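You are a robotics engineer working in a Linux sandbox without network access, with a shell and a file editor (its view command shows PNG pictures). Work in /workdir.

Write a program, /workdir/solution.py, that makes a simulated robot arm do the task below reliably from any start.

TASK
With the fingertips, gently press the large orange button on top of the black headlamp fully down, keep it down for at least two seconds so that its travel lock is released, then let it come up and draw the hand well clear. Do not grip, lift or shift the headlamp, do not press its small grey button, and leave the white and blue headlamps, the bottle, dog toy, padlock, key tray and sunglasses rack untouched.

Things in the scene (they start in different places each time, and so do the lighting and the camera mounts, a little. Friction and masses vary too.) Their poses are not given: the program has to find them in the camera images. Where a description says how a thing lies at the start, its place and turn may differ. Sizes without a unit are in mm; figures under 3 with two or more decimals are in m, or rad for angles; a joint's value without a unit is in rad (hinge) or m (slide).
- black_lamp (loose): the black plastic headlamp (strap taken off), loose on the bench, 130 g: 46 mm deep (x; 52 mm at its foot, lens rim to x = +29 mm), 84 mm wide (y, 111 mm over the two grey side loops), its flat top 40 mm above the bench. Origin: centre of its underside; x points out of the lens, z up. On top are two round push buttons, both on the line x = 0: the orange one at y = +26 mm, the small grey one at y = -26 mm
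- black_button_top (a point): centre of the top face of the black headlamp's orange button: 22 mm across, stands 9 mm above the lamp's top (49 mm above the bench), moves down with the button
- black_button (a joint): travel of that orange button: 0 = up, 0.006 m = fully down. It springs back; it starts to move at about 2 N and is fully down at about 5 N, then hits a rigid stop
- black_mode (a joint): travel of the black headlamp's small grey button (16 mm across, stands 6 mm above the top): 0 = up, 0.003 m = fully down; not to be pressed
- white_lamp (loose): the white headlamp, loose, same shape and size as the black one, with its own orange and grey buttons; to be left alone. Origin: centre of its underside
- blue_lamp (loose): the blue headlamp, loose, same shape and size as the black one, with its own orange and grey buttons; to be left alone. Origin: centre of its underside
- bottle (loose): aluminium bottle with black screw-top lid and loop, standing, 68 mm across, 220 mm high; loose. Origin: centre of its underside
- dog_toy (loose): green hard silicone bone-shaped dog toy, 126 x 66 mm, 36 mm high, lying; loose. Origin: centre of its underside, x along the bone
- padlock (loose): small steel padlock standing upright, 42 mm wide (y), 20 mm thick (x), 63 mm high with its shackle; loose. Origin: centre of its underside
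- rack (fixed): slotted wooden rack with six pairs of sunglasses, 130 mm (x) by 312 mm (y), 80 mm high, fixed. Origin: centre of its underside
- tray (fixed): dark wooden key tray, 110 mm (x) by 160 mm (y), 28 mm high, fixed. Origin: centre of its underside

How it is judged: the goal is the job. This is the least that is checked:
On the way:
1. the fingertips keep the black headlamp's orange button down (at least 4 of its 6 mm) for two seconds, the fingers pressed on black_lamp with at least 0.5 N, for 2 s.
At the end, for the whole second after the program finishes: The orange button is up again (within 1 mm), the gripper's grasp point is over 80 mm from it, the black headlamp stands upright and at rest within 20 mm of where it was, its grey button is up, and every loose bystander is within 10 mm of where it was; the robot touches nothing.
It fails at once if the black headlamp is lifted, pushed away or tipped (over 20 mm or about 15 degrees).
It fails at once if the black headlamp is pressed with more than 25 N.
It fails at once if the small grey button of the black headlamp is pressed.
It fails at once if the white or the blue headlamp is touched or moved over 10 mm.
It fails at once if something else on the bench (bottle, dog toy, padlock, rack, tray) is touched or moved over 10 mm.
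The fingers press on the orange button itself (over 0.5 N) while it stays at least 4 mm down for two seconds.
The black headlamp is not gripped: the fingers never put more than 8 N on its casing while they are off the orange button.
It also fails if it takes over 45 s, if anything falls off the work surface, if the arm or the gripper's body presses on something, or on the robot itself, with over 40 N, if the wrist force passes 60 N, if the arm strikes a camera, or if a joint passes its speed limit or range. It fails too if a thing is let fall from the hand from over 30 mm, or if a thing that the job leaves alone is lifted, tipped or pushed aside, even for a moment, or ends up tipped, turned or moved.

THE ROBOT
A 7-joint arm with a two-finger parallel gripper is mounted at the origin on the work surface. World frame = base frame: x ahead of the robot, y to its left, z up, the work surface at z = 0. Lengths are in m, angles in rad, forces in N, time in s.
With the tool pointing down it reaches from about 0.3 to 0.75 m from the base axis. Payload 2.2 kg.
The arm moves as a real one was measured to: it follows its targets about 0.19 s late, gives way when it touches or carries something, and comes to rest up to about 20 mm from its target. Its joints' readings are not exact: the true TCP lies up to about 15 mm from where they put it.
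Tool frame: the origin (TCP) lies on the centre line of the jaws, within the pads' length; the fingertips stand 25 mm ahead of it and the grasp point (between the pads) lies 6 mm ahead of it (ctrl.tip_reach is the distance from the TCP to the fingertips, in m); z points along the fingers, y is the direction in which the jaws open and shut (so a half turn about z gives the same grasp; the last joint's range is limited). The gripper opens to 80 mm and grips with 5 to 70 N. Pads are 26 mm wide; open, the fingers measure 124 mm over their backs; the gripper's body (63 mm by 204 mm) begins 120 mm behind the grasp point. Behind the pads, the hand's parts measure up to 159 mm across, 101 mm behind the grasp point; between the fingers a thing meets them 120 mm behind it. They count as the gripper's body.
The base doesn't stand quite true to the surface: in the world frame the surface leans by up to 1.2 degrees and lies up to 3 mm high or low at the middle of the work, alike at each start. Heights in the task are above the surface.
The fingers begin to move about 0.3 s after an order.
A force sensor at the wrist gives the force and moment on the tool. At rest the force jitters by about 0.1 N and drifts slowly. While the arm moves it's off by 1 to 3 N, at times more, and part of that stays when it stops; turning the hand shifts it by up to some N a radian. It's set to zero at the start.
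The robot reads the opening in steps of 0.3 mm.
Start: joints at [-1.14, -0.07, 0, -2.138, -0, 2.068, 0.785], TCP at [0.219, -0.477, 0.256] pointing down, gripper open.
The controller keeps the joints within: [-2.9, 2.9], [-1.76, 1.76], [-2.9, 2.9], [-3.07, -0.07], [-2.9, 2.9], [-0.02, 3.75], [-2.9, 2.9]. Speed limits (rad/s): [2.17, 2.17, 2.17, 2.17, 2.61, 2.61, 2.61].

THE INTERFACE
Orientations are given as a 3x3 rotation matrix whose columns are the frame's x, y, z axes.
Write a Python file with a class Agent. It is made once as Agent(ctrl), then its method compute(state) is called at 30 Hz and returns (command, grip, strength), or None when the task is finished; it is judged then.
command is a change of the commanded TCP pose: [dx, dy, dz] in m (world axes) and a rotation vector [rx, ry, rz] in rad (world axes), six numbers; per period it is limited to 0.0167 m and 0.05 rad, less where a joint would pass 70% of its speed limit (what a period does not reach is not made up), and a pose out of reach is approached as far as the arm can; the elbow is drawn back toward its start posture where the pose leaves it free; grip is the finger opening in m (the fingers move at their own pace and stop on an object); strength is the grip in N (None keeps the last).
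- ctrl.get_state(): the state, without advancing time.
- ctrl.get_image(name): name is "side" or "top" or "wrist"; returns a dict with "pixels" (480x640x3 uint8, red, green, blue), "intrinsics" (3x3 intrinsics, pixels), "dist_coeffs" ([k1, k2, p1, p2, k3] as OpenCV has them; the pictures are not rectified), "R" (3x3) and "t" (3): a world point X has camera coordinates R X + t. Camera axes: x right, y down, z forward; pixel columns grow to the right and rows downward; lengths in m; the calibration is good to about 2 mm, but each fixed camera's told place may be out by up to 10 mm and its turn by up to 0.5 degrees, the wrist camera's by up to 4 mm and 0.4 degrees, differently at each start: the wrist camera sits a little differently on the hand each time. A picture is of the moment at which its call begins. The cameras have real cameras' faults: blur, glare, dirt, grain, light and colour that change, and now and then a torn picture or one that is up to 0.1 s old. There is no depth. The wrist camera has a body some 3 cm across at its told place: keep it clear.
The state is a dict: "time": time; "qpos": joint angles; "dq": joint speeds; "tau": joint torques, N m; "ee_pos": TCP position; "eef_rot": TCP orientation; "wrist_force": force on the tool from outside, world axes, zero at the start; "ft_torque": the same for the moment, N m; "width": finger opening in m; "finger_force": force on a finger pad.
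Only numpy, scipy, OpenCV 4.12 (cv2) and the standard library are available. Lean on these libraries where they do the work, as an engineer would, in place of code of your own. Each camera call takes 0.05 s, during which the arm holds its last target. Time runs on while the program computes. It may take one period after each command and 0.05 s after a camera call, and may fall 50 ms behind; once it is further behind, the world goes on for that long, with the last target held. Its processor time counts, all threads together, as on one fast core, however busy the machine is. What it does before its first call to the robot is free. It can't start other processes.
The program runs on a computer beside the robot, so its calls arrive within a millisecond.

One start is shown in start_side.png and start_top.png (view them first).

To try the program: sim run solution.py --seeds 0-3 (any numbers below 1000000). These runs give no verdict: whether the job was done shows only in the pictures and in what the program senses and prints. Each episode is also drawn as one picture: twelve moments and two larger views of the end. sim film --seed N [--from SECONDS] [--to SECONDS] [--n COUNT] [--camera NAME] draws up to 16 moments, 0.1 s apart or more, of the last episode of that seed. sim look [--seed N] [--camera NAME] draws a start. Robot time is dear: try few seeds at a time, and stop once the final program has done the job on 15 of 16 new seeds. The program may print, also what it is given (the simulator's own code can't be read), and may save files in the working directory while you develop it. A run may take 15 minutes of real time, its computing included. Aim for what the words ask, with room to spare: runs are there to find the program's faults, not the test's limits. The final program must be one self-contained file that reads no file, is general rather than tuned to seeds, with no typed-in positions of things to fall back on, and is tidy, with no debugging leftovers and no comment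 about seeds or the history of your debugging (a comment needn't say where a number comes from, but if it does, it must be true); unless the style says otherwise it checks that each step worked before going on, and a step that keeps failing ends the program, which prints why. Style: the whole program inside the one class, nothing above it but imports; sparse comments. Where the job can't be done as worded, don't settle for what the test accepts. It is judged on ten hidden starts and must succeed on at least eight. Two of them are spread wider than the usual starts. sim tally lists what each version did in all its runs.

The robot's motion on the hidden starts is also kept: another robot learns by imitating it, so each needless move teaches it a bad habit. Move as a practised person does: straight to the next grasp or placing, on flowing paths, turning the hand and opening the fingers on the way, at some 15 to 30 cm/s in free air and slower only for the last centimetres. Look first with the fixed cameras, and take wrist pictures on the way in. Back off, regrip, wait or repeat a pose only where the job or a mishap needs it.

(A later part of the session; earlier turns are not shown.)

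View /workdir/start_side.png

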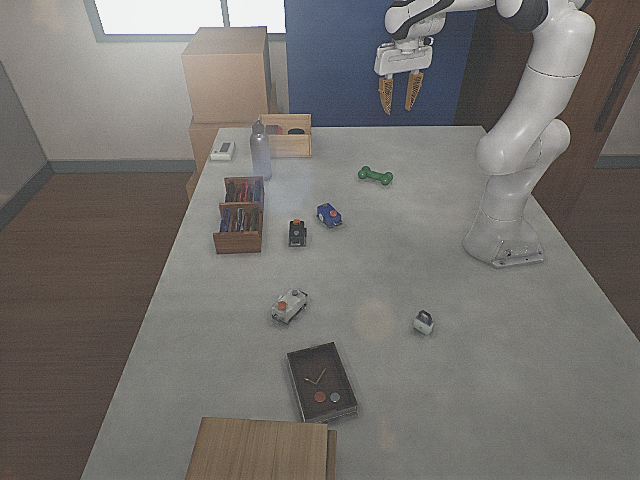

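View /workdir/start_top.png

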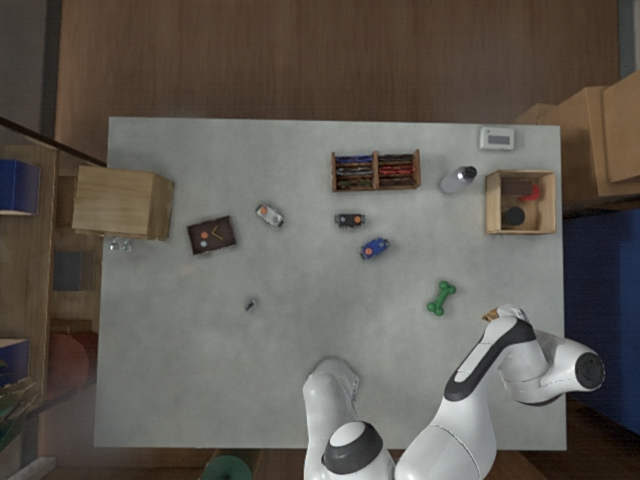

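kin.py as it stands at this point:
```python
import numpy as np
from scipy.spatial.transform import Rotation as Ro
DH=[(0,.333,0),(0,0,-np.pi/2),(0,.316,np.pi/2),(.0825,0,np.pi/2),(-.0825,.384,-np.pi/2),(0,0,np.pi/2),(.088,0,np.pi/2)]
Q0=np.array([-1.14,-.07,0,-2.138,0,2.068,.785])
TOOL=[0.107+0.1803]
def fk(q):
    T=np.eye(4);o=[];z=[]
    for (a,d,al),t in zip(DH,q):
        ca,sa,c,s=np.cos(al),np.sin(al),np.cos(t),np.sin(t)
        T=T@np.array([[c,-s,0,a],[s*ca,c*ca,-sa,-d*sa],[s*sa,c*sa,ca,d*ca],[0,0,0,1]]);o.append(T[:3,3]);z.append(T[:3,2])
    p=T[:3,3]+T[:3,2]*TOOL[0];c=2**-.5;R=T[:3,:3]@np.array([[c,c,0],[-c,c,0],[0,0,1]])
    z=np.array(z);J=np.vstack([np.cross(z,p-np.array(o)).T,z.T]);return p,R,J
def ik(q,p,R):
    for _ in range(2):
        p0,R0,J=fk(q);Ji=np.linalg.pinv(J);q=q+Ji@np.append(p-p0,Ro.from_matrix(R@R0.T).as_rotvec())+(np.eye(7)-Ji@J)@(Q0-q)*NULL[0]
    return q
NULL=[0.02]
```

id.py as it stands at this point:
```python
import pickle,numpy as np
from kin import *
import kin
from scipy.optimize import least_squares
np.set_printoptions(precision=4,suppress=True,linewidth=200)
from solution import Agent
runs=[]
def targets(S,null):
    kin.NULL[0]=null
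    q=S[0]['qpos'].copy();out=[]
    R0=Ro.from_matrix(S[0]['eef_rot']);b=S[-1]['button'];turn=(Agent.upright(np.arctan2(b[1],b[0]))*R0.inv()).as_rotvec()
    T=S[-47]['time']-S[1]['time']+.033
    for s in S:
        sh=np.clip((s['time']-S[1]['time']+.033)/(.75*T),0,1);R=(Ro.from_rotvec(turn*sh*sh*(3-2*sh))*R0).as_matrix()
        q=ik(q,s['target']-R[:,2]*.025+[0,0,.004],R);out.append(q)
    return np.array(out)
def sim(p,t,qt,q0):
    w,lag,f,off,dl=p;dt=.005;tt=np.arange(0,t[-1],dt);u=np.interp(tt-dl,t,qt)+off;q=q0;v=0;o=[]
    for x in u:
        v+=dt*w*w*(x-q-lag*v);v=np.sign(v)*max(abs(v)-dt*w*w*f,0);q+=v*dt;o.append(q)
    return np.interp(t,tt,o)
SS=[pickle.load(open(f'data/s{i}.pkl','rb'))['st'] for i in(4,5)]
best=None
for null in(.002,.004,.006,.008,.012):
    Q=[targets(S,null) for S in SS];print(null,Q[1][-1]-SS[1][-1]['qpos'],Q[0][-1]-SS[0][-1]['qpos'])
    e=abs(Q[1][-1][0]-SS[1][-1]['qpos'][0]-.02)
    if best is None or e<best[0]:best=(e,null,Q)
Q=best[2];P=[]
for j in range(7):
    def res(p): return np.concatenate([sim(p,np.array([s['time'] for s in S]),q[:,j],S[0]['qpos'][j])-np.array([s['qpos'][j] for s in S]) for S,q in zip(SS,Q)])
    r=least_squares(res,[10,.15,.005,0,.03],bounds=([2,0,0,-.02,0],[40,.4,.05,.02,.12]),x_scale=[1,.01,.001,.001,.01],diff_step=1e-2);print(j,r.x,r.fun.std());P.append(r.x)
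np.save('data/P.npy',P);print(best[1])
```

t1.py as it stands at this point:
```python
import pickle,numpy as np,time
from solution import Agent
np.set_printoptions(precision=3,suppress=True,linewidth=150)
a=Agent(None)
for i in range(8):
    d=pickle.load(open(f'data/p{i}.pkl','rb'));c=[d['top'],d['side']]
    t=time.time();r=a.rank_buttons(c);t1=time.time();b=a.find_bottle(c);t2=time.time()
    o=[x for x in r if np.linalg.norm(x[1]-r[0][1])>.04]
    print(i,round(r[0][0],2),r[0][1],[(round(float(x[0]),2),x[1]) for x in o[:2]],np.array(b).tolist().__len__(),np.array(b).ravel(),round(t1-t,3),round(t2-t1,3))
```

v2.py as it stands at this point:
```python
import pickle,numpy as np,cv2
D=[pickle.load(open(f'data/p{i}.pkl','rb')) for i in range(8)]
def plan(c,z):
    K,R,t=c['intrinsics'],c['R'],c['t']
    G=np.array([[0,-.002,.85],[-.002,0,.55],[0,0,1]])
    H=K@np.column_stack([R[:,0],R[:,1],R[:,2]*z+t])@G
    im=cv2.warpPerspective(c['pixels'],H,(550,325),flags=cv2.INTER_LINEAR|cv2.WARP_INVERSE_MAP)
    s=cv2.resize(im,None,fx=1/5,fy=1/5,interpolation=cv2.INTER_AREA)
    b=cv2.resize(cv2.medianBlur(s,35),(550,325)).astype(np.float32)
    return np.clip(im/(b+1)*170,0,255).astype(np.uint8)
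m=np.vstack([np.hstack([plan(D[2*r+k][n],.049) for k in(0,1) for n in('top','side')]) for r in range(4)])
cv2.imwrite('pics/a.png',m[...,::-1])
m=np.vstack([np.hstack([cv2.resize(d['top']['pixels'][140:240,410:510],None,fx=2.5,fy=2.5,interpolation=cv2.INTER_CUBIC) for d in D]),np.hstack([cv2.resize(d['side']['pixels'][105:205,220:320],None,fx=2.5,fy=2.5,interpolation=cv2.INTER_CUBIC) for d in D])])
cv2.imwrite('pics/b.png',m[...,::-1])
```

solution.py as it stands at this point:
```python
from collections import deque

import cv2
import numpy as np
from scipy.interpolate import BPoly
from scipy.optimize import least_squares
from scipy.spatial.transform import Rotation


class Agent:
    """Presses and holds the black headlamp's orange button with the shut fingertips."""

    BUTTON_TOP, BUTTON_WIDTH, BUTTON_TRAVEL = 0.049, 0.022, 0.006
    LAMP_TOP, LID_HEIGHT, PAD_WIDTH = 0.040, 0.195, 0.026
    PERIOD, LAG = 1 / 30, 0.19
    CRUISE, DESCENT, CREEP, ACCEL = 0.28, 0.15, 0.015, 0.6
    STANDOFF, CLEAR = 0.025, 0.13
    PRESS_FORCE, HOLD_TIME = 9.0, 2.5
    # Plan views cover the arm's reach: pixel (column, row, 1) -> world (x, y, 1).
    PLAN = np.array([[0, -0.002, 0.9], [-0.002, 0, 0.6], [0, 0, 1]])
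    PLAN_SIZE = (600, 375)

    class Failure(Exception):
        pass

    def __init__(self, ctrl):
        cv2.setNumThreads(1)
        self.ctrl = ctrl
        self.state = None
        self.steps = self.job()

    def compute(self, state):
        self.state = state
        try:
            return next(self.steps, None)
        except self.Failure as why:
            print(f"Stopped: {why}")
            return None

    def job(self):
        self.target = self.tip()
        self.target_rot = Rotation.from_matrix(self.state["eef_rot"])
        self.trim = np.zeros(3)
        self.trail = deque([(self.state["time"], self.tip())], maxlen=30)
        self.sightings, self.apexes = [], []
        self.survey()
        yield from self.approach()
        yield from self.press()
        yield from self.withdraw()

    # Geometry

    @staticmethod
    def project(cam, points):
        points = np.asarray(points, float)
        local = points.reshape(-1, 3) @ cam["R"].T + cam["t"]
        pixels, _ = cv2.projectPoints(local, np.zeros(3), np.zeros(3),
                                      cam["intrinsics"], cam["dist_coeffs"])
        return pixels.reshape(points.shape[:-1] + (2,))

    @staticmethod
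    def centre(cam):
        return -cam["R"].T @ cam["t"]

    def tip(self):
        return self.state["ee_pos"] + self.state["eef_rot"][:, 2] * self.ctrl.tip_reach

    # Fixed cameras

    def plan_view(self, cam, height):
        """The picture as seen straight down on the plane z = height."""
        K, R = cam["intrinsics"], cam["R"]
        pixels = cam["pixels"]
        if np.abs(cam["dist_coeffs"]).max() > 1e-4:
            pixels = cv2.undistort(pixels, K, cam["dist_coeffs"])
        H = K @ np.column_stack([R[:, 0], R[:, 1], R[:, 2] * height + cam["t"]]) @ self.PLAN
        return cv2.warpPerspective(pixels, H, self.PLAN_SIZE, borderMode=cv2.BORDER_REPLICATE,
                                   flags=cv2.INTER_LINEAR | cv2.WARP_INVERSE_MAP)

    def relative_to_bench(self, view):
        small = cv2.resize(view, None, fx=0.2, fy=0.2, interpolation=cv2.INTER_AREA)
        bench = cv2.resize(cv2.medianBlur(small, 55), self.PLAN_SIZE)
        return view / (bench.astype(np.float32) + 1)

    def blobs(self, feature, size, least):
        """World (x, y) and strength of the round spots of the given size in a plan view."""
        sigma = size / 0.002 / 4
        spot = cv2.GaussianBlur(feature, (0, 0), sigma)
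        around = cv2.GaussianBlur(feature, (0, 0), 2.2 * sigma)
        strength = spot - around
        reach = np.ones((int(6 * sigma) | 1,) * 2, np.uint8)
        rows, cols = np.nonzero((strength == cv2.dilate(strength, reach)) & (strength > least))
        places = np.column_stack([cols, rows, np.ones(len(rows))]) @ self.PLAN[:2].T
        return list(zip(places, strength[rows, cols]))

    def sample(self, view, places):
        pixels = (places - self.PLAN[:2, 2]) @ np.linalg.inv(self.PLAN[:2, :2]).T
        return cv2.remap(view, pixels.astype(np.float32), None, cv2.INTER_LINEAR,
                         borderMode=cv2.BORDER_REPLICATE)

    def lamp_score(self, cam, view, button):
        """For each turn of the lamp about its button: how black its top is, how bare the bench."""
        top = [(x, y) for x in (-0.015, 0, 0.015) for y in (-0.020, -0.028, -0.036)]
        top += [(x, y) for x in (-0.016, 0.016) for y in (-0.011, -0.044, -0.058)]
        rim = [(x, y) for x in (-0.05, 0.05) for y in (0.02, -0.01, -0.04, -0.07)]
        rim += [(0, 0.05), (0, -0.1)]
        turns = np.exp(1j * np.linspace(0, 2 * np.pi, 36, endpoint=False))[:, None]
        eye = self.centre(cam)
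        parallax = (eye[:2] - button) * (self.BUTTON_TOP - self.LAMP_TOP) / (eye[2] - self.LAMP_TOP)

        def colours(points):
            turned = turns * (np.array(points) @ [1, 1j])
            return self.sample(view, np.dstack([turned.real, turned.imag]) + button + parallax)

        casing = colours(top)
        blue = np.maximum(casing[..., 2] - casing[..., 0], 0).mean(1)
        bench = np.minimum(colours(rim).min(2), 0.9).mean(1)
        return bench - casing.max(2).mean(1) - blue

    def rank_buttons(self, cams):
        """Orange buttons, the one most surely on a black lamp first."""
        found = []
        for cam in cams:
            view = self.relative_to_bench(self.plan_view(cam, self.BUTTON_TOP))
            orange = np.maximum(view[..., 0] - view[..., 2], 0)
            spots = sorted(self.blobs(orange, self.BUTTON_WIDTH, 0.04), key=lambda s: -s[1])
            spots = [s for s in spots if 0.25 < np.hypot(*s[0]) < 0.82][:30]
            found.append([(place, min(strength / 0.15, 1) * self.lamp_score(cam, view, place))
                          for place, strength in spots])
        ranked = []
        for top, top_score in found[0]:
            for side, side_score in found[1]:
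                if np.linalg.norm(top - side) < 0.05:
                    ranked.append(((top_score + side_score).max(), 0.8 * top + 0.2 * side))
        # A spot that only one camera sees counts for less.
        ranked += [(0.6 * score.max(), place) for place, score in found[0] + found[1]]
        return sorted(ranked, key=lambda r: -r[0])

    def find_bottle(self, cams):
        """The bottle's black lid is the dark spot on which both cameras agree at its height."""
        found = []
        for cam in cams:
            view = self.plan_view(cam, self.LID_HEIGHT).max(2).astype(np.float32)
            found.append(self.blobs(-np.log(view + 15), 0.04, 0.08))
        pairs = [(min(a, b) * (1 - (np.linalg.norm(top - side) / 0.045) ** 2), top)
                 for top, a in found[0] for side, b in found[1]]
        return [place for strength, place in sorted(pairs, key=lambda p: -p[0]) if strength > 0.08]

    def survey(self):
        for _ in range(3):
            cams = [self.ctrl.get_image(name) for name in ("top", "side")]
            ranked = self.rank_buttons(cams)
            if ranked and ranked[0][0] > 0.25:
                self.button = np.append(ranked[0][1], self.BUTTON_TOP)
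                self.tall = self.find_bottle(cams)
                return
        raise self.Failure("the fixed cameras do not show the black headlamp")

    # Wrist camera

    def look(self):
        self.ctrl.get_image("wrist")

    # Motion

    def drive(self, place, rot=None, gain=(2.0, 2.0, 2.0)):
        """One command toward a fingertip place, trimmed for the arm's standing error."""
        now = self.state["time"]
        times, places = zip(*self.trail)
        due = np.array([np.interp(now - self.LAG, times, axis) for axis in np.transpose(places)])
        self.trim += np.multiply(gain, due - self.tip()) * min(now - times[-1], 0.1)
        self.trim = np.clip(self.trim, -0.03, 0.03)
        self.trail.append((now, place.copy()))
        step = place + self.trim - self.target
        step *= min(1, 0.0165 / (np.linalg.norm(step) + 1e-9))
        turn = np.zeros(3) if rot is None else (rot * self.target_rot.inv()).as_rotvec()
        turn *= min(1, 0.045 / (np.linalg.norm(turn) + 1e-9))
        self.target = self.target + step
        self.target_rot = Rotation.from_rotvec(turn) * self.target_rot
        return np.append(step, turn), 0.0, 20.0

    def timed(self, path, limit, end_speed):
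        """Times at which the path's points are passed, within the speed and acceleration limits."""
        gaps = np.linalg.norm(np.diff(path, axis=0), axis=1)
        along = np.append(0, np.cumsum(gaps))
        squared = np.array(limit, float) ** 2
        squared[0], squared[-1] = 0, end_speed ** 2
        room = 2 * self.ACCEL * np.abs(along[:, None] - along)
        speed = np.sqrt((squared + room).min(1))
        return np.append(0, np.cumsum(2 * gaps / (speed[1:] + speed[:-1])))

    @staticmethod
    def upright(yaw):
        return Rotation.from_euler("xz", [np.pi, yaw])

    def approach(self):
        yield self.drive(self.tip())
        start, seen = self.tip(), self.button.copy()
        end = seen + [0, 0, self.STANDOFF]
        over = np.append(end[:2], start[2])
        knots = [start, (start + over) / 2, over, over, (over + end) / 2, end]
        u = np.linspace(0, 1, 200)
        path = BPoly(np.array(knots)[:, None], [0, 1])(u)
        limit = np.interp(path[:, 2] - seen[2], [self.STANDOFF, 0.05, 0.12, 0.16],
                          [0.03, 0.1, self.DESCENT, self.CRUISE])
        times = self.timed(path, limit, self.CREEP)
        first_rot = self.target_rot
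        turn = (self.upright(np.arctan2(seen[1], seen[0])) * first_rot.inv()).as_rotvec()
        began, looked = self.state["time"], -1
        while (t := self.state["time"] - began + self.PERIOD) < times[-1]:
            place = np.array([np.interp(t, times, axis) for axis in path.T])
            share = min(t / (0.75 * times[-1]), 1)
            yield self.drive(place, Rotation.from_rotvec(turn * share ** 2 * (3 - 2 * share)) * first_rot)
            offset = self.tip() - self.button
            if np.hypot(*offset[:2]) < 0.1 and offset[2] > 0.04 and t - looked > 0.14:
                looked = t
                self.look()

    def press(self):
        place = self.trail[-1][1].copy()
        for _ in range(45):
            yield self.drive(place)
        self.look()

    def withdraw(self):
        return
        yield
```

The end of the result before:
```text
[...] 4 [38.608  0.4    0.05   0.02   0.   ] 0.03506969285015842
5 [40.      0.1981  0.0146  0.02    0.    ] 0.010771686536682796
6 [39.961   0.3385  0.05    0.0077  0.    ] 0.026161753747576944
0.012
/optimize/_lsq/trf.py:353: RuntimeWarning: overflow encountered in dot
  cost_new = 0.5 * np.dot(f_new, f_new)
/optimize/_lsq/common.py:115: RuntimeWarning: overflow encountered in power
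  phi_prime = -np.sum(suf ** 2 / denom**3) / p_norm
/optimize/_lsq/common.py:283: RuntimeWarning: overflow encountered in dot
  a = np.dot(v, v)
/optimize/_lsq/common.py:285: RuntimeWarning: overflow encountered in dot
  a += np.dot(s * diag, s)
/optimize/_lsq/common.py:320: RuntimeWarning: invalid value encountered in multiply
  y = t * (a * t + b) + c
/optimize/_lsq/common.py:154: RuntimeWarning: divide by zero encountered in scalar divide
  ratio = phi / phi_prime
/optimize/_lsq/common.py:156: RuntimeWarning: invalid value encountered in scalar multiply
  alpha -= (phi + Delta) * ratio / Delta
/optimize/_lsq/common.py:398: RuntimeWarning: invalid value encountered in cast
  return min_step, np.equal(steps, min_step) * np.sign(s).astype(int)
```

```bash
cd /workdir; sed -i 's/@(Q0-q)\*NULL\[0\]/@((Q0-q)*[0,0,1,0,0,0,0])*NULL[0]/' kin.py; sed -i 's/for null in(.002,.004,.006,.008,.012)/for null in(.008,.01,.012,.014,.016,.02,.025)/; s/bounds=(\[2,0,0,-.02,0\],\[40/bounds=([2,0,0,-.02,0],[30/; s/\[0\]-.02)/[0]-.03)/' id.py; python3 id.py 2>/dev/null
```

```text
0.008 [-0.1948 -0.0404  0.2016 -0.0165  0.0102 -0.0255  0.0142] [-0.0653 -0.0289  0.0787 -0.0318 -0.0419 -0.0006  0.0105]
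0.01 [-0.1073 -0.0408  0.1142 -0.0165  0.0115 -0.0255  0.0132] [-0.0372 -0.0321  0.0442 -0.0323 -0.0178  0.0013 -0.0032]
0.012 [-0.036  -0.041   0.043  -0.0165  0.0126 -0.0255  0.0125] [-0.0139 -0.0342  0.0156 -0.0327  0.0021  0.0026 -0.0145]
0.014 [ 0.0221 -0.0411 -0.0151 -0.0165  0.0134 -0.0255  0.0119] [ 0.0054 -0.0357 -0.0081 -0.0329  0.0185  0.0034 -0.0239]
0.016 [ 0.0697 -0.0412 -0.0627 -0.0165  0.014  -0.0255  0.0114] [ 0.0215 -0.0367 -0.0276 -0.0331  0.0321  0.0041 -0.0316]
0.02 [ 0.1407 -0.0414 -0.1336 -0.0165  0.015  -0.0255  0.0107] [ 0.0458 -0.0379 -0.0573 -0.0333  0.0526  0.0048 -0.0433]
0.025 [ 0.1979 -0.0414 -0.1908 -0.0165  0.0157 -0.0255  0.0102] [ 0.0658 -0.0386 -0.0817 -0.0334  0.0694  0.0052 -0.0529]
0 [4.0924 0.203  0.     0.0133 0.    ] 0.02986262492592466
1 [8.7143 0.1741 0.014  0.0169 0.118 ] 0.006472479747007527
2 [30.      0.2732  0.     -0.0166  0.    ] 0.030562814637210157
3 [ 6.917   0.2452  0.025  -0.0122  0.0382] 0.009634136707089562
4 [30.      0.2902  0.0126 -0.0029  0.    ] 0.007759525446411581
5 [15.0138  0.1961  0.0203  0.02    0.    ] 0.008850164660220114
6 [30.      0.2756  0.0292  0.0121  0.    ] 0.011089131583345894
0.014
```

```bash
cd /workdir; python3 - <<'E'
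s=open('solution.py').read()
a=s.index('    def look(self):');b=s.index('    # Motion')
s=s[:a]+'''    def find_apex(self, cam):
        """Where the shut fingers' point is in the picture, and how far that is from its told place."""
        corner = self.tip() + self.state["eef_rot"][:, 0] * self.PAD_WIDTH / 2
        told = self.project(cam, corner)
        u, v = np.round(told).astype(int)
        patch = cam["pixels"][v - 30:v + 65, u - 75:u + 76].astype(np.float32)
        patch = np.log(cv2.GaussianBlur(patch, (0, 0), 1.5) + 10)
        dx, dy = cv2.Sobel(patch, -1, 1, 0), cv2.Sobel(patch, -1, 0, 1)
        match = 0
        for run, drop in self.FINGER_EDGES:
            edge = np.zeros((45, 111), np.float32)
            cv2.line(edge, (55 + run // 8, 10 + drop // 8), (55 + run, 10 + drop), 1)
            across = np.linalg.norm(dx * drop - dy * run, axis=2) / np.hypot(run, drop)
            match = match + cv2.matchTemplate(np.sqrt(across), edge, cv2.TM_CCORR)
        shift = np.array(cv2.minMaxLoc(match[:41])[3]) - 20 + [u, v] - told
        return told, shift

    def find_button(self, cam, apex):
        """Pixel centre and width of an orange button on a black casing near where it is expected."""
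        scale = cam["intrinsics"][0, 0] / (cam["R"] @ self.button + cam["t"])[2]
        width, middle = self.BUTTON_WIDTH * scale, self.project(cam, self.button)
        u0, v0 = np.maximum(middle - 0.06 * scale, 0).astype(int)
        u1, v1 = np.maximum(middle + 0.06 * scale, 0).astype(int)
        bench = np.median(cam["pixels"][:260:8, ::8].reshape(-1, 3), axis=0).astype(np.float32)
        patch = cam["pixels"][v0:v1, u0:u1] / (bench + 1)
        if min(patch.shape[:2]) < 2 * width:
            return None
        rows, cols = np.indices(patch.shape[:2])
        free = rows + v0 < apex[1] - 3 + 0.55 * np.abs(cols + u0 - apex[0])
        orange = cv2.GaussianBlur(np.maximum(patch[..., 0] - patch[..., 2], 0), (0, 0), 1) * free
        spot = cv2.blur(orange, (int(0.7 * width),) * 2) - cv2.blur(orange, (int(1.6 * width),) * 2)
        _, strength, _, peak = cv2.minMaxLoc(spot)
        if strength < 0.08:
            return None
        radius = np.hypot(cols - peak[0], rows - peak[1]) / width
        ring = free & (radius > 0.65) & (radius < 0.8)
        if not ring.any():
            return None
        level = (np.median(orange[radius < 0.3]) + np.median(orange[ring])) / 2
        outlines, _ = cv2.findContours(np.uint8(orange > level), cv2.RETR_EXTERNAL,
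                                       cv2.CHAIN_APPROX_NONE)
        outline = max(outlines, key=lambda o: cv2.pointPolygonTest(o, peak, True), default=[])
        if len(outline) < 20:
            return None
        hidden = cv2.dilate(np.uint8(~free), np.ones((3, 3)))[outline[:, 0, 1], outline[:, 0, 0]]
        (u, v), (short, long), _ = cv2.fitEllipse(outline)
        red, _, blue = casing = np.median(patch[ring], axis=0)
        self.dbg = (round(strength, 2), casing, hidden.mean(), short / width, long / short)
        is_round = 0.8 < short / width < 1.25 and long < 1.3 * short and not hidden.any()
        is_black = casing.max() < 0.7 and blue - red < 0.18
        return (np.array([u + u0, v + v0]), short + 1) if is_round and is_black else None

    def look(self):
        """Take a wrist picture and refit the button's place, in the arm's own frame."""
        cam = self.ctrl.get_image("wrist")
        told, shift = self.find_apex(cam)
        self.apexes.append(shift)
        shift = np.median(self.apexes, axis=0)
        sighting = self.find_button(cam, told + shift)
        if sighting is None:
            return
        self.sightings.append((cam, *sighting))
        focal = cam["intrinsics"][0, 0]
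        mount = np.append(shift, 0) * (cam["R"] @ self.tip() + cam["t"])[2] / focal
        R = np.array([c["R"] for c, _, _ in self.sightings])
        t = np.array([c["t"] for c, _, _ in self.sightings]) + mount
        pixels = np.array([p for _, p, _ in self.sightings])
        rays = cv2.undistortPoints(pixels, cam["intrinsics"], cam["dist_coeffs"])[:, 0]
        ranges = focal * self.BUTTON_WIDTH / np.array([w for _, _, w in self.sightings])
        trust = 0.7 ** np.arange(len(R))[::-1]

        def misfit(top):
            local = R @ (top - [0, 0, 0.002]) + t
            across = (local[:, :2] - rays * local[:, 2:]) / 0.0015
            along = (local[:, 2] - ranges) / 0.008
            errors = np.column_stack([across, along]) * trust[:, None]
            return np.append(errors, (top[2] - self.BUTTON_TOP) / 0.012)

        self.button = least_squares(misfit, self.button, loss="soft_l1", max_nfev=12).x

'''+s[b:]
s=s.replace('''    PLAN_SIZE = (600, 375)
''','''    PLAN_SIZE = (600, 375)
    # The shut fingers' outline in the wrist picture, in pixels from their point.
    FINGER_EDGES = ((-52, 30), (48, 33))
''')
open('solution.py','w').write(s)
E
cat > t2.py <<'E'
import pickle,numpy as np,time,sys,cv2
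from solution import Agent
np.set_printoptions(precision=2,suppress=True,linewidth=200)
class C: tip_reach=.025
def mk():
    a=Agent(C());a.sightings=[];a.apexes=[];return a
T=[]
for i in range(8):
    d=pickle.load(open(f'data/p{i}.pkl','rb'));a=mk();a.state=d['st2'];told,sh=a.find_apex(d['closed']);print(told,sh)
    im=cv2.resize(d['closed']['pixels'][240:320,230:355],None,fx=4,fy=4,interpolation=cv2.INTER_CUBIC);p=(told+sh-[230,240]+.5)*4
    for e in a.FINGER_EDGES: cv2.line(im,tuple(p.astype(int)),tuple((p+np.array(e)*4).astype(int)),(0,255,0),1)
    T.append(im)
cv2.imwrite('pics/a.png',np.vstack([np.hstack(T[:4]),np.hstack(T[4:])])[...,::-1])
for k in sys.argv[1:]:
    L=pickle.load(open(f'data/s{k}.pkl','rb'));a=mk();a.button=L['st'][2]['button'].copy();print(k,a.button*1e3)
    for n,st,im in L['im']:
        if n!='wrist':continue
        a.state=st;a.ctrl.get_image=lambda n:im;a.dbg=None;n0=len(a.sightings);t=time.time();a.look();t=time.time()-t
        e=''
        if len(a.sightings)>n0:
            _,p,w=a.sightings[-1];r=cv2.undistortPoints(p[None],im['intrinsics'],im['dist_coeffs'])[0,0];e=im['R'].T@(np.append(r,1)*421*.022/w-im['t'])*1e3
        print('%.2f h=%.0f'%(st['time'],(a.tip()-a.button)[2]*1e3),a.apexes[-1],a.button*1e3,e,np.hstack(a.dbg) if a.dbg else None,'%.0fms'%(t*1e3))
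E
python3 t2.py 4 5
```

View /workdir/pics/a.png

```text
Traceback (most recent call last):
  File "/workdir/t2.py", line 9, in <module>
    d=pickle.load(open(f'data/p{i}.pkl','rb'));a=mk();a.state=d['st2'];told,sh=a.find_apex(d['closed']);print(told,sh)
                                                                               ~~~~~~~~~~~^^^^^^^^^^^^^
  File "/workdir/solution.py", line 176, in find_apex
    match = match + cv2.matchTemplate(np.sqrt(across), edge, cv2.TM_CCORR)
                    ~~~~~~~~~~~~~~~~~^^^^^^^^^^^^^^^^^^^^^^^^^^^^^^^^^^^^^
cv2.error: OpenCV(4.12.0) /io/opencv/modules/imgproc/src/templmatch.cpp:1168: error: (-215:Assertion failed) (depth == CV_8U || depth == CV_32F) && type == _templ.type() && _img.dims() <= 2 in function 'matchTemplate'
```

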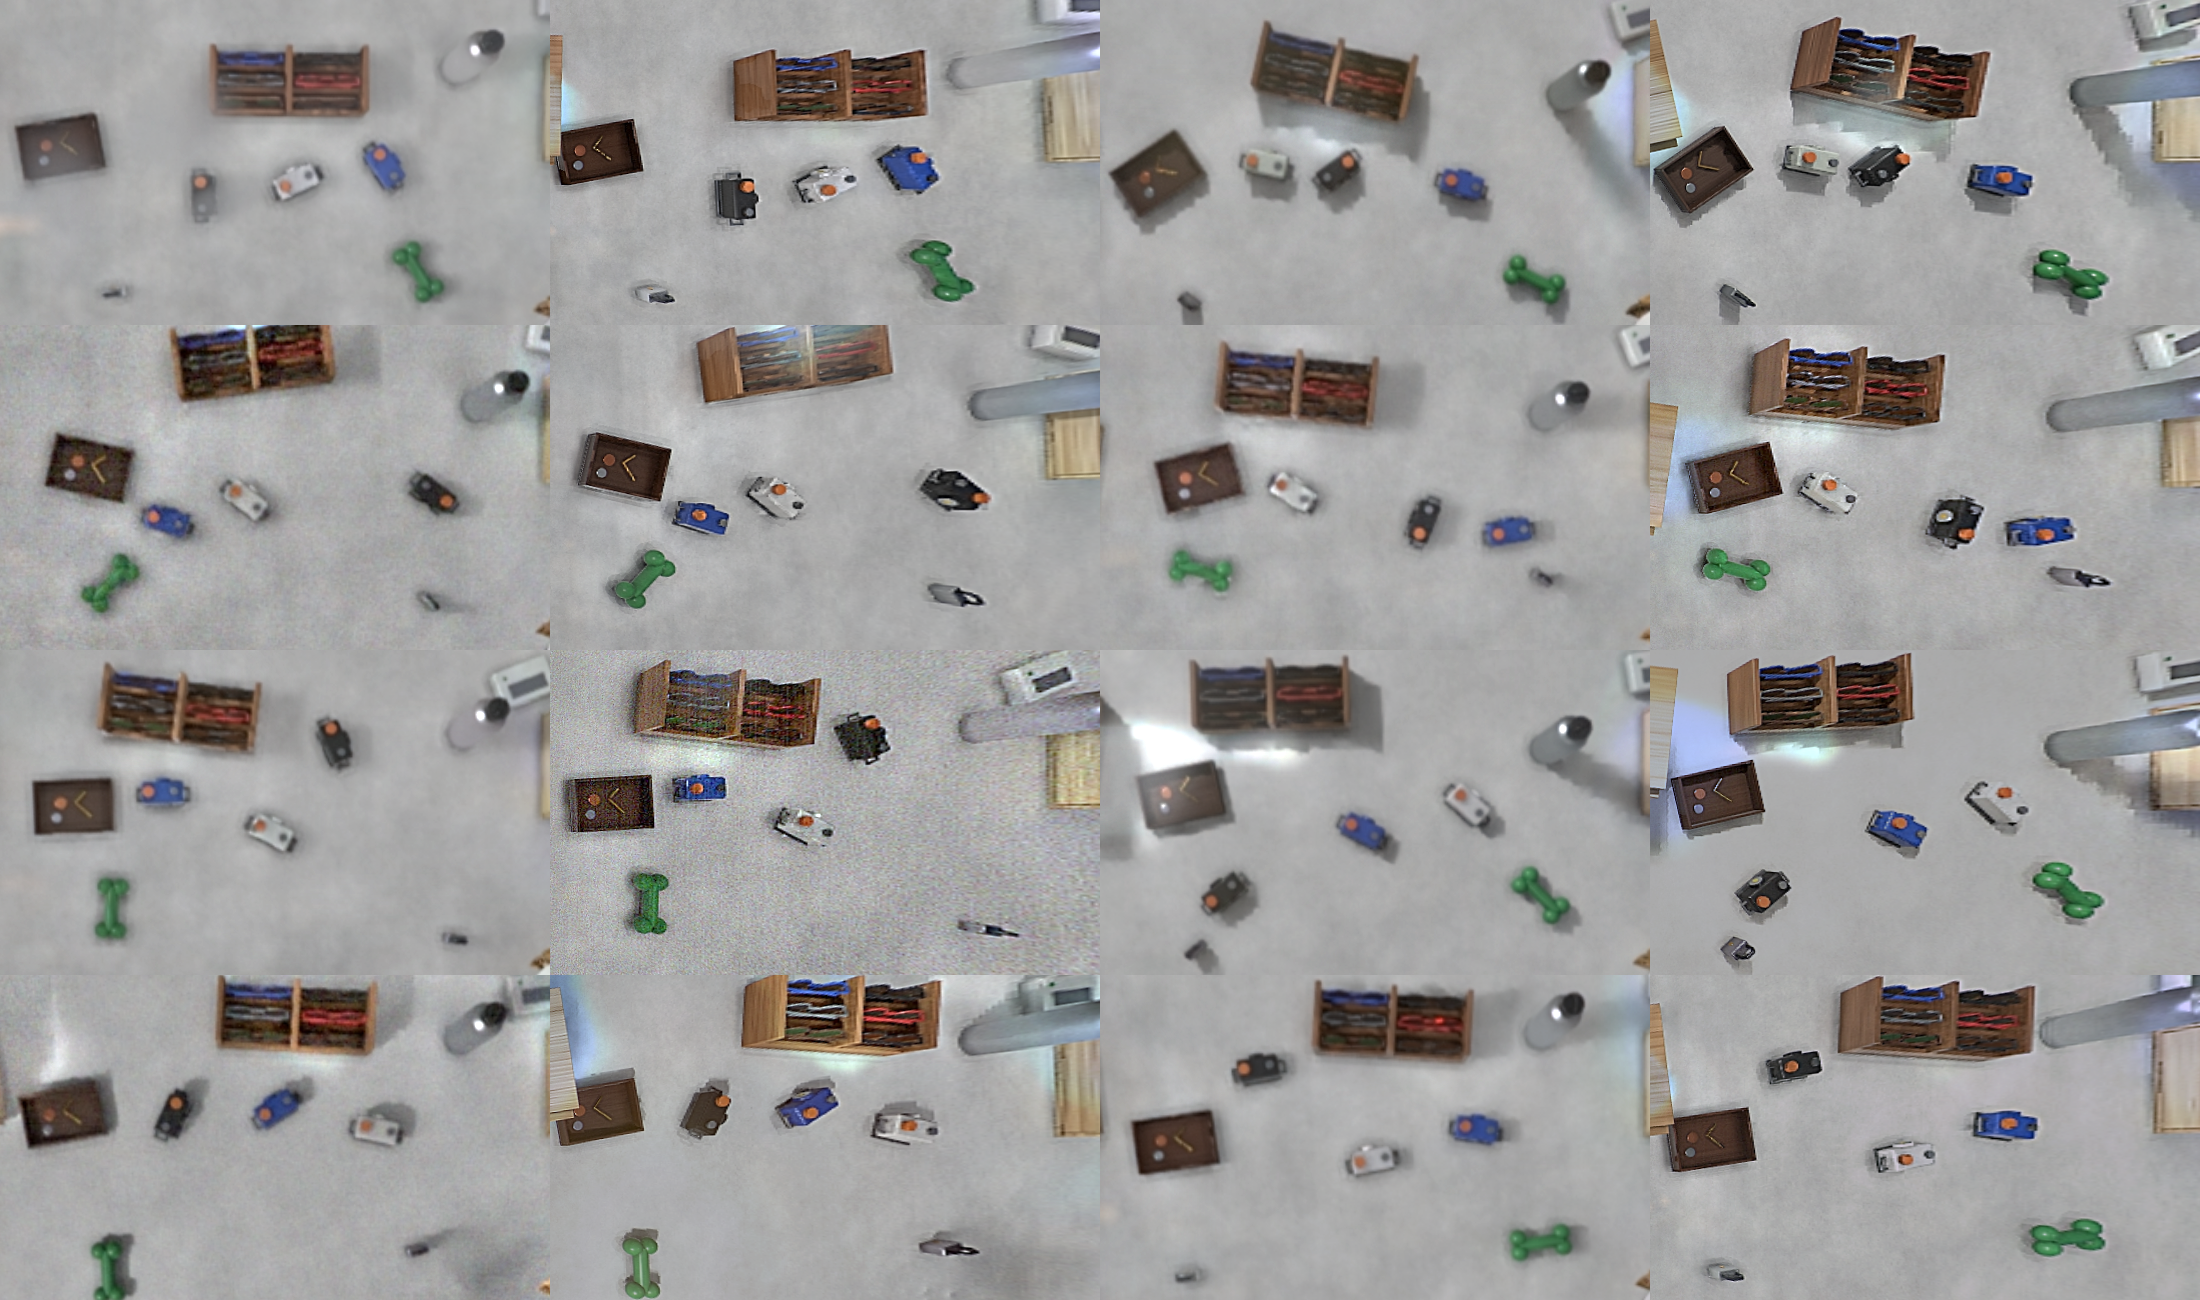

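```bash
cd /workdir; sed -i 's| / np.hypot(run, drop)$||' solution.py; python3 t2.py 4 5
```

View /workdir/pics/a.png

```text
[293.77 264.64] [2.23 3.36]
[293.8  264.61] [-4.8   2.39]
[293.79 264.59] [1.21 3.41]
[293.78 264.62] [-0.78 -1.62]
[293.83 264.63] [ 0.17 -6.63]
[293.82 264.59] [  2.18 -10.59]
[293.87 264.6 ] [1.13 0.4 ]
[293.8  264.61] [-3.8  -1.61]
4 [ 696.  -108.4   49. ]
2.33 h=165 [-0.79 -6.61] [ 705.97 -124.59   51.42] [ 708.85 -125.32   49.79] [0.38 0.28 0.27 0.26 0.   0.98 1.06] 11ms
2.48 h=158 [-0.86 -6.62] [ 706.32 -124.48   51.86] [ 709.54 -124.93   50.89] [0.41 0.28 0.29 0.27 0.   0.96 1.06] 6ms
2.63 h=145 [-0.79 -5.62] [ 706.7  -124.3    52.43] [ 710.21 -124.5    52.49] [0.45 0.28 0.27 0.26 0.   0.97 1.05] 5ms
2.78 h=122 [-3.86 -3.61] [ 707.37 -123.89   53.17] [ 711.18 -123.6    54.9 ] [0.46 0.27 0.27 0.26 0.   0.98 1.02] 5ms
2.93 h=96 [-2.81 -2.64] [ 707.83 -123.27   52.75] [ 710.94 -122.68   51.68] [0.48 0.28 0.29 0.27 0.   0.97 1.01] 6ms
3.08 h=73 [ 6.18 -7.61] [ 707.84 -122.62   52.91] [ 711.13 -122.13   51.6 ] [0.47 0.27 0.27 0.26 0.   0.97 1.  ] 6ms
3.23 h=57 [ 5.16 -7.61] [ 707.49 -122.     51.9 ] [ 710.35 -121.54   48.33] [0.45 0.26 0.26 0.25 0.   0.96 1.02] 6ms
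3.38 h=43 [ 5.19 -7.63] [ 707.49 -122.     51.9 ]  [0.45 0.24 0.25 0.23 0.17 0.94 1.06] 6ms
5.13 h=22 [ 5.22 -7.61] [ 707.49 -122.     51.9 ]  [0.43 0.25 0.25 0.23 0.11 0.96 1.02] 5ms
5 [348.  327.2  49. ]
3.10 h=163 [  1.14 -10.62] [354.59 321.08  51.23] [358.77 323.49  49.09] [0.41 0.21 0.19 0.18 0.   0.97 1.13] 7ms
3.25 h=149 [  2.16 -10.59] [354.89 320.97  55.93] [359.74 323.46  59.69] [0.42 0.21 0.17 0.15 0.   0.99 1.08] 5ms
3.40 h=132 [ 3.17 -9.64] [355.05 321.69  58.81] [360.29 325.17  63.77] [0.42 0.18 0.16 0.14 0.   0.99 1.05] 6ms
3.55 h=111 [  5.22 -11.61] [354.97 322.81  60.02] [360.25 326.85  63.43] [0.43 0.17 0.14 0.13 0.   0.99 1.03] 6ms
3.70 h=87 [  4.17 -12.57] [354.63 323.86  59.92] [359.57 327.55  60.27] [0.43 0.18 0.16 0.14 0.   0.98 1.04] 6ms
3.85 h=66 [  6.16 -12.62] [354.63 323.86  59.92]  [0.44 0.19 0.17 0.15 0.33 0.77 1.36] 5ms
4.00 h=49 [  9.14 -10.61] [354.63 323.86  59.92]  [0.35 0.19 0.17 0.15 0.42 0.51 1.99] 4ms
4.15 h=33 [  9.14 -10.58] [354.63 323.86  59.92]  [0.23 0.21 0.19 0.18 0.46 0.36 2.67] 5ms
5.87 h=15 [  4.17 -13.59] [354.63 323.86  59.92]  [0.1  0.24 0.23 0.21 0.46 1.19 4.03] 6ms
```

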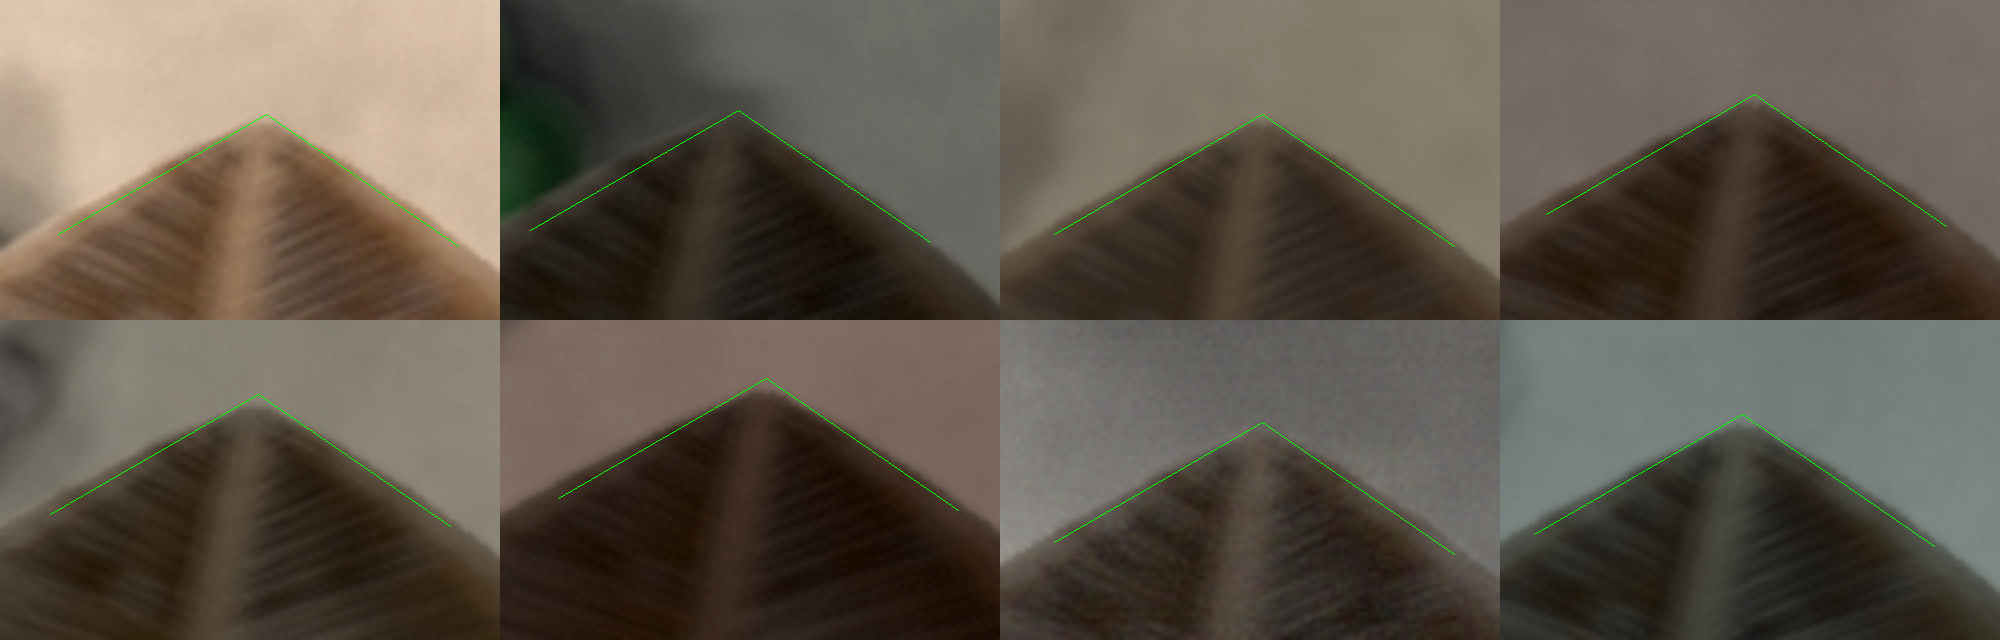

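```bash
cd /workdir; python3 - <<'E'
s=open('solution.py').read()
s=s.replace('''        self.apexes.append(shift)
''','''        if len(self.apexes) < 3:  # Later the lamp is behind the fingers and blurs their outline.
            self.apexes.append(shift)
''').replace("((-52, 30), (48, 33))","((-53, 29), (50, 33))")
a=s.index('    def drive(');b=s.index('    def timed(')
s=s[:a]+'''    def drive(self, place, rot=None, follow=(1, 1, 1)):
        """One command toward a fingertip place; the followed axes are corrected for friction."""
        now = self.state["time"]
        times, places = zip(*self.trail)
        due = np.mean([np.interp(now - self.LAG + np.linspace(-0.12, 0.12, 5), times, axis)
                       for axis in np.transpose(places)], axis=1)
        dt = np.clip(now - times[-1], self.PERIOD, 0.1)
        error = due - self.tip()
        rate, self.error = (error - self.error) / dt, error
        self.trim = np.clip(self.trim + self.KI * error * follow * dt, -0.03, 0.03)
        self.push = np.where(follow, self.trim + self.KP * error + self.KD * rate, self.push)
        self.trail.append((now, place.copy()))
        step = place + self.push - self.target
        step *= min(1, 0.0165 / (np.linalg.norm(step) + 1e-9))
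        turn = np.zeros(3) if rot is None else (rot * self.target_rot.inv()).as_rotvec()
        turn *= min(1, 0.045 / (np.linalg.norm(turn) + 1e-9))
        self.target = self.target + step
        self.target_rot = Rotation.from_rotvec(turn) * self.target_rot
        return np.append(step, turn), 0.0, 20.0

'''+s[b:]
s=s.replace("        self.trim = np.zeros(3)\n","        self.trim, self.error, self.push = np.zeros((3, 3))\n")
s=s.replace("    STANDOFF,","    KP, KI, KD = 1.0, 3.0, 0.1\n    STANDOFF,")
open('solution.py','w').write(s)
E
cat > mock.py <<'E'
import numpy as np,kin
from kin import *
from solution import Agent
kin.NULL[0]=.0135
np.set_printoptions(precision=1,suppress=True,linewidth=200)
class M:
    tip_reach=.025
    def __init__(s,w,dl,fs):
        s.q=Q0.copy();s.v=np.zeros(7);s.qt=Q0.copy();s.p,s.R,_=fk(Q0);s.t=0;s.buf=[Q0.copy()]*int(dl/(1/180)+1);s.w=w;s.lag=.19-dl
        s.f=fs*np.array([.012,.014,.012,.02,.012,.02,.025]);s.off=np.array([0,.012,0,-.008,0,.01,0])
    def adv(s,n):
        dt=1/180
        for _ in range(n):
            s.buf.append(s.qt);u=s.buf.pop(0)+s.off;s.v+=dt*s.w**2*(u-s.q-s.lag*s.v);s.v=np.sign(s.v)*np.maximum(abs(s.v)-dt*s.w**2*s.f,0);s.q=s.q+s.v*dt;s.t+=dt
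    def step(s,c):
        s.p=s.p+c[:3];s.R=Ro.from_rotvec(c[3:]).as_matrix()@s.R;s.qt=ik(s.qt,s.p,s.R);s.adv(6)
    def get_state(s):
        p,R,_=fk(s.q);return dict(time=s.t,ee_pos=p,eef_rot=R,wrist_force=np.zeros(3),qpos=s.q,width=0)
def run(b,g,m,verbose=False):
    c=M(*m)
    class A(Agent):
        KP,KI,KD=g
        def survey(s): s.button=np.array(b+[.049])
        def look(s): c.adv(9)
        def press(s):
            p=s.trail[-1][1].copy()
            for _ in range(35): p[2]-=.0005; yield s.drive(p)
    a=A(c);E=[]
    while (r:=a.compute(c.get_state())):
        e=(a.tip()-a.button)*1e3;E.append(e);c.step(r[0])
        if verbose and len(E)%4==0 and e[2]<150: print('%.2f'%c.t,e,a.trim*1e3)
    E=np.array(E);l=np.hypot(E[:,0],E[:,1]);return l[E[:,2]<60].max(),l[-45:-30].max(),l[-15:].max(),np.ptp(np.diff(E[-30:,2]))*30
if __name__=='__main__':
    run([.348,.327],(0,2,0),(8,.04,1),True)
    for g in[(0,2,0),(.5,2,.05),(1,3,.1),(1,4,.15),(1.5,4,.15),(1.5,5,.2),(2,6,.2),(1,2,.1)]:
        print(g,*[np.mean([run(b,g,m) for b in([.348,.327],[.696,-.108],[.5,-.34],[.55,.1])],0) for m in[(8,.04,1),(7,.08,1),(11,.06,1.3),(9,.11,.7)]])
E
python3 mock.py
```

```text
3.30 [ -1.8 -31.7 146.9] [ 8.7 19.4  8.8]
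3.53 [  2.1  -7.3 122.4] [ 7.4 19.1  6.7]
3.72 [ 5.5 12.4 94.8] [ 5.1 15.1  3.7]
3.90 [ 6.7 21.  77.6] [ 2.7  7.9 -0.8]
4.13 [ 5.5 16.3 56. ] [ 0.5  1.  -5. ]
4.27 [ 3.2  7.3 36.3] [-1.  -2.8 -6.8]
4.40 [ 1.7  2.3 26.3] [-1.6 -3.8 -6.8]
4.53 [ 0.9 -0.4 21.1] [-1.9 -4.  -6.1]
4.67 [ 0.6 -1.1 19.4] [-2.1 -3.7 -5.2]
4.80 [ 0.4 -1.  18.9] [-2.2 -3.4 -4.6]
4.93 [ 0.1 -0.8 17.9] [-2.3 -3.2 -4.3]
5.07 [-0.2 -0.4 16.5] [-2.2 -3.1 -4.3]
5.20 [-0.3 -0.  14.7] [-2.2 -3.  -4.3]
5.33 [-0.1  0.3 12.7] [-2.1 -3.1 -4.4]
(0, 2, 0) [14.3 18.8  1.5 27.3] [11.9 18.3  5.9 26.9] [17.4 21.9  1.9 39.1] [ 8.6 13.1  5.2 22.9]
(0.5, 2, 0.05) [10.  13.1  1.9 12.2] [ 7.3 14.8  5.1 33. ] [12.8 16.2  3.  10.8] [ 7.   8.2  3.1 27.2]
(1, 3, 0.1) [5.9 8.9 1.1 8.7] [ 7.6  8.6  5.2 49.3] [ 7.2 11.8  1.7 18.1] [ 39.8  31.2  37.4 577.8]
(1, 4, 0.15) [5.2 7.6 0.6 9.7] [ 8.1  8.1  4.4 47.8] [ 6.3 10.   2.8 33.9] [ 70.3  43.7  70.3 621.5]
(1.5, 4, 0.15) [ 4.3  5.9  1.2 13.4] [12.7 13.5  7.6 94.7] [ 7.1  8.8  4.4 45.7] [  76.3   58.5   75.2 1144.3]
(1.5, 5, 0.2) [ 3.5  4.9  0.9 13.8] [ 30.7  24.2  22.9 382. ] [ 10.5  10.5   7.2 149. ] [  70.6   56.2   69.6 1135.6]
(2, 6, 0.2) [ 4.   4.8  2.5 36.8] [ 80.4  55.7  80.4 631.5] [ 11.3  13.3   7.7 177.1] [ 91.3  66.5  91.1 958. ]
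(1, 2, 0.1) [ 7.   9.2  2.5 12.3] [ 7.3  9.   5.5 41.9] [ 8.3 11.7  3.2 18.8] [ 33.1  29.5  28.1 536.9]
```

```bash
cd /workdir; python3 - <<'E'
s=open('solution.py').read()
s=s.replace('''        self.trim = np.clip(self.trim + self.KI * error * follow * dt, -0.03, 0.03)
''','''        # Trim gathered while travelling fast would carry the hand past its goal.
        calm = np.clip(1 - np.linalg.norm((place - due)[:2]) / self.CALM, 0, 1)
        self.trim = np.clip(self.trim + self.KI * calm * error * follow * dt, -0.03, 0.03)
''')
open('solution.py','w').write(s)
s=open('mock.py').read()
s=s.replace("KP,KI,KD=g","KP,KI,KD,CALM=g").replace("(0,2,0),(8,.04,1),True","(.8,3,.08,.03),(8,.06,1),True").replace("[(0,2,0),(.5,2,.05),(1,3,.1),(1,4,.15),(1.5,4,.15),(1.5,5,.2),(2,6,.2),(1,2,.1)]","[(.8,3,.08,c) for c in(.01,.02,.04,.06)]+[(.5,2,.05,.03),(.5,3,.08,.03),(.8,2,.08,.03),(1,3,.1,.03)]")
open('mock.py','w').write(s)
E
python3 mock.py
```

```text
3.30 [ -8.6 -40.3 139.9] [0.5 1.5 0.4]
3.48 [ -4.1 -15.  113.8] [1.4 3.7 1.1]
3.72 [-1.2 -2.  92.9] [2.2 4.8 2. ]
3.90 [ 2.6  6.6 71.5] [ 1.1  0.7 -2.1]
4.08 [ 1.6  1.3 47.4] [-0.1 -1.1 -3.9]
4.27 [ 0.2  0.8 33. ] [-0.4 -1.4 -3.7]
4.40 [-0.3  0.5 26.7] [-0.2 -1.7 -3.4]
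4.53 [-0.  -0.1 23.4] [-0.2 -1.7 -2.9]
4.67 [ 0.3  0.1 22.4] [-0.3 -1.7 -2.7]
4.80 [ 0.9  0.8 21.6] [-0.5 -1.9 -2.9]
4.93 [ 1.3  1.2 19.8] [-1.  -2.3 -3.5]
5.07 [ 0.9  0.9 17.3] [-1.5 -2.8 -3.9]
5.20 [ 0.6  0.5 14.9] [-1.8 -3.  -4.1]
5.33 [ 0.5  0.4 12.9] [-1.9 -3.2 -4.3]
(0.8, 3, 0.08, 0.01) [ 3.4  4.9  0.9 10. ] [ 9.4  9.7  3.2 64.3] [4.8 6.3 1.2 8.3] [ 9.5  9.5  5.7 87.4]
(0.8, 3, 0.08, 0.02) [ 4.3  6.1  1.  10. ] [ 9.2  9.8  3.8 61.4] [ 6.5  7.5  1.3 11.7] [ 9.1  9.1  6.3 87.5]
(0.8, 3, 0.08, 0.04) [5.4 7.4 1.  9.7] [ 8.9  9.6  3.7 56.3] [ 8.5  9.6  1.5 13.9] [ 9.4  8.8  6.7 81. ]
(0.8, 3, 0.08, 0.06) [6.1 8.9 1.  9.7] [ 8.6  9.9  4.7 53.4] [ 8.3 11.4  1.4 11.5] [ 9.3  9.2  6.  70. ]
(0.5, 2, 0.05, 0.03) [ 6.7  7.6  1.7 13.8] [ 7.7  9.6  5.  34. ] [10.  10.1  2.9 11.9] [ 7.2  6.9  3.7 22. ]
(0.5, 3, 0.08, 0.03) [ 7.6  8.1  1.  14.6] [ 7.4  8.7  4.3 29.4] [11.1 11.2  1.6 15. ] [ 7.6  6.8  4.4 42.5]
(0.8, 2, 0.08, 0.03) [ 4.1  5.6  1.5 10.4] [ 8.9  9.5  4.4 54.7] [5.9 7.1 2.3 8.1] [ 8.7  8.3  6.1 70. ]
(1, 3, 0.1, 0.03) [ 3.6  5.4  1.  11. ] [ 8.5  8.5  5.1 56. ] [ 4.9  6.4  1.4 13.1] [ 40.1  34.3  36.2 666.2]
```

```bash
cd /workdir; python3 - <<'E'
s=open('solution.py').read()
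a=s.index('    def find_bottle(');b=s.index('    # Wrist camera')
s=s[:a]+'''    def find_bottle(self, top, side):
        """The bottle: a dark round lid from above that, from the side, sits on a grey column."""
        shade = np.log(self.plan_view(top, self.LID_HEIGHT).max(2) + np.float32(10))
        circle = np.exp(1j * np.linspace(0, 2 * np.pi, 16, endpoint=False))
        circle = np.column_stack([circle.real, circle.imag])[None]
        bench = np.median(self.plan_view(side, 0)[::8, ::8].reshape(-1, 3), axis=0)
        seen = cv2.blur(side["pixels"], (3, 3)) / np.float32(bench + 1)
        slack = np.linspace(-0.02, 0.02, 7)
        shifts = [a * side["R"][0] + [0, 0, b] for a in slack for b in slack]
        outline = [(0, 0), (-0.01, -0.005), (0.01, -0.005), (-0.036, 0), (0.036, 0)]
        outline += [(a, b) for a in (-0.012, 0.012) for b in (-0.045, -0.075, -0.105)]
        outline = [a * side["R"][0] + [0, 0, b] for a, b in outline]
        scored = []
        for place, _ in self.blobs(-shade, 0.04, 0.08):
            if not 0.3 < np.hypot(*place) < 0.95:
                continue
            above = (np.percentile(self.sample(shade, place + 0.034 * circle), 25)
                     - self.sample(shade, place + 0.012 * circle).mean())
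            if above < 0.15:
                continue
            points = np.append(place, self.LID_HEIGHT) + np.array(shifts)[:, None] + outline
            colours = cv2.remap(seen, np.float32(self.project(side, points)), None,
                                cv2.INTER_LINEAR, borderMode=cv2.BORDER_REPLICATE)
            light, grey = np.log(colours.max(2) + 0.08), np.log(colours.min(2) + 0.08)
            around = np.minimum(light[:, 3:5].mean(1), grey[:, 5:].min(1))
            scored.append((min(above, (around - light[:, :3].mean(1)).max()), place, above))
        self.dbg = sorted(scored, key=lambda s: -s[0])
        score, place, _ = max(scored, key=lambda s: s[0], default=(0, None, 0))
        return place if score > 0.15 else None

    def survey(self):
        for _ in range(3):
            cams = [self.ctrl.get_image(name) for name in ("top", "side")]
            ranked = self.rank_buttons(cams)
            if ranked and ranked[0][0] > 0.35:
                self.button = np.append(ranked[0][1], self.BUTTON_TOP)
                self.bottle = self.find_bottle(*cams)
                return
        raise self.Failure("the fixed cameras do not show the black headlamp")

'''+s[b:]
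open('solution.py','w').write(s)
E
cat > t1.py <<'E'
import pickle,numpy as np,time,glob,re,cv2
from solution import Agent
np.set_printoptions(precision=3,suppress=True,linewidth=150)
a=Agent(None);T=[]
for f in sorted(glob.glob('data/[ps]*.pkl'),key=lambda f:(f[5],int(re.findall(r'\d+',f)[0]))):
    d=pickle.load(open(f,'rb'));c=[d['top'],d['side']] if 'top' in d else [d['im'][0][2],d['im'][1][2]]
    t=time.time();r=a.rank_buttons(c);t1=time.time();b=a.find_bottle(*c);t2=time.time()
    o=[x for x in r if np.linalg.norm(x[1]-r[0][1])>.05]
    print(f[5:-4],'%.2f'%r[0][0],r[0][1],'next %.2f'%o[0][0],'| bottle',b,[('%.2f %.2f'%(x[0],x[2]),x[1]) for x in getattr(a,'dbg',[])[:2]],'%.2f %.2f'%(t1-t,t2-t1))
E
python3 t1.py
```

```text
p0 0.61 [0.484 0.151] next 0.27 | bottle [ 0.726 -0.38 ] [('0.67 0.67', array([ 0.726, -0.38 ])), ('0.18 0.18', array([0.586, 0.332]))] 0.03 0.03
p1 1.03 [0.529 0.052] next 0.43 | bottle [ 0.67  -0.392] [('0.80 1.06', array([ 0.67 , -0.392])), ('0.23 0.23', array([0.49 , 0.064]))] 0.03 0.03
p2 1.18 [ 0.499 -0.336] next 0.38 | bottle [ 0.698 -0.422] [('0.84 1.11', array([ 0.698, -0.422])), ('0.18 0.18', array([ 0.782, -0.486]))] 0.03 0.03
p3 0.89 [ 0.434 -0.087] next 0.29 | bottle [ 0.682 -0.356] [('0.85 0.88', array([ 0.682, -0.356])), ('0.21 0.21', array([0.482, 0.11 ]))] 0.02 0.02
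p4 1.02 [ 0.696 -0.108] next 0.37 | bottle [ 0.694 -0.39 ] [('0.92 0.92', array([ 0.694, -0.39 ])), ('0.31 0.31', array([0.642, 0.064]))] 0.03 0.03
p5 1.02 [0.348 0.327] next 0.20 | bottle [ 0.662 -0.356] [('0.82 0.97', array([ 0.662, -0.356])), ('0.31 0.46', array([ 0.492, -0.192]))] 0.02 0.03
p6 0.97 [0.596 0.201] next 0.29 | bottle [ 0.734 -0.386] [('0.83 0.93', array([ 0.734, -0.386])), ('0.33 0.42', array([ 0.766, -0.454]))] 0.03 0.03
p7 1.21 [0.665 0.264] next 0.21 | bottle [ 0.746 -0.344] [('0.90 1.05', array([ 0.746, -0.344])), ('0.12 0.39', array([ 0.746, -0.134]))] 0.03 0.03
s4 1.02 [ 0.696 -0.108] next 0.37 | bottle [ 0.694 -0.39 ] [('0.92 0.92', array([ 0.694, -0.39 ])), ('0.31 0.31', array([0.642, 0.064]))] 0.03 0.03
s5 1.02 [0.348 0.327] next 0.20 | bottle [ 0.662 -0.356] [('0.82 0.97', array([ 0.662, -0.356])), ('0.31 0.46', array([ 0.492, -0.192]))] 0.02 0.03
```

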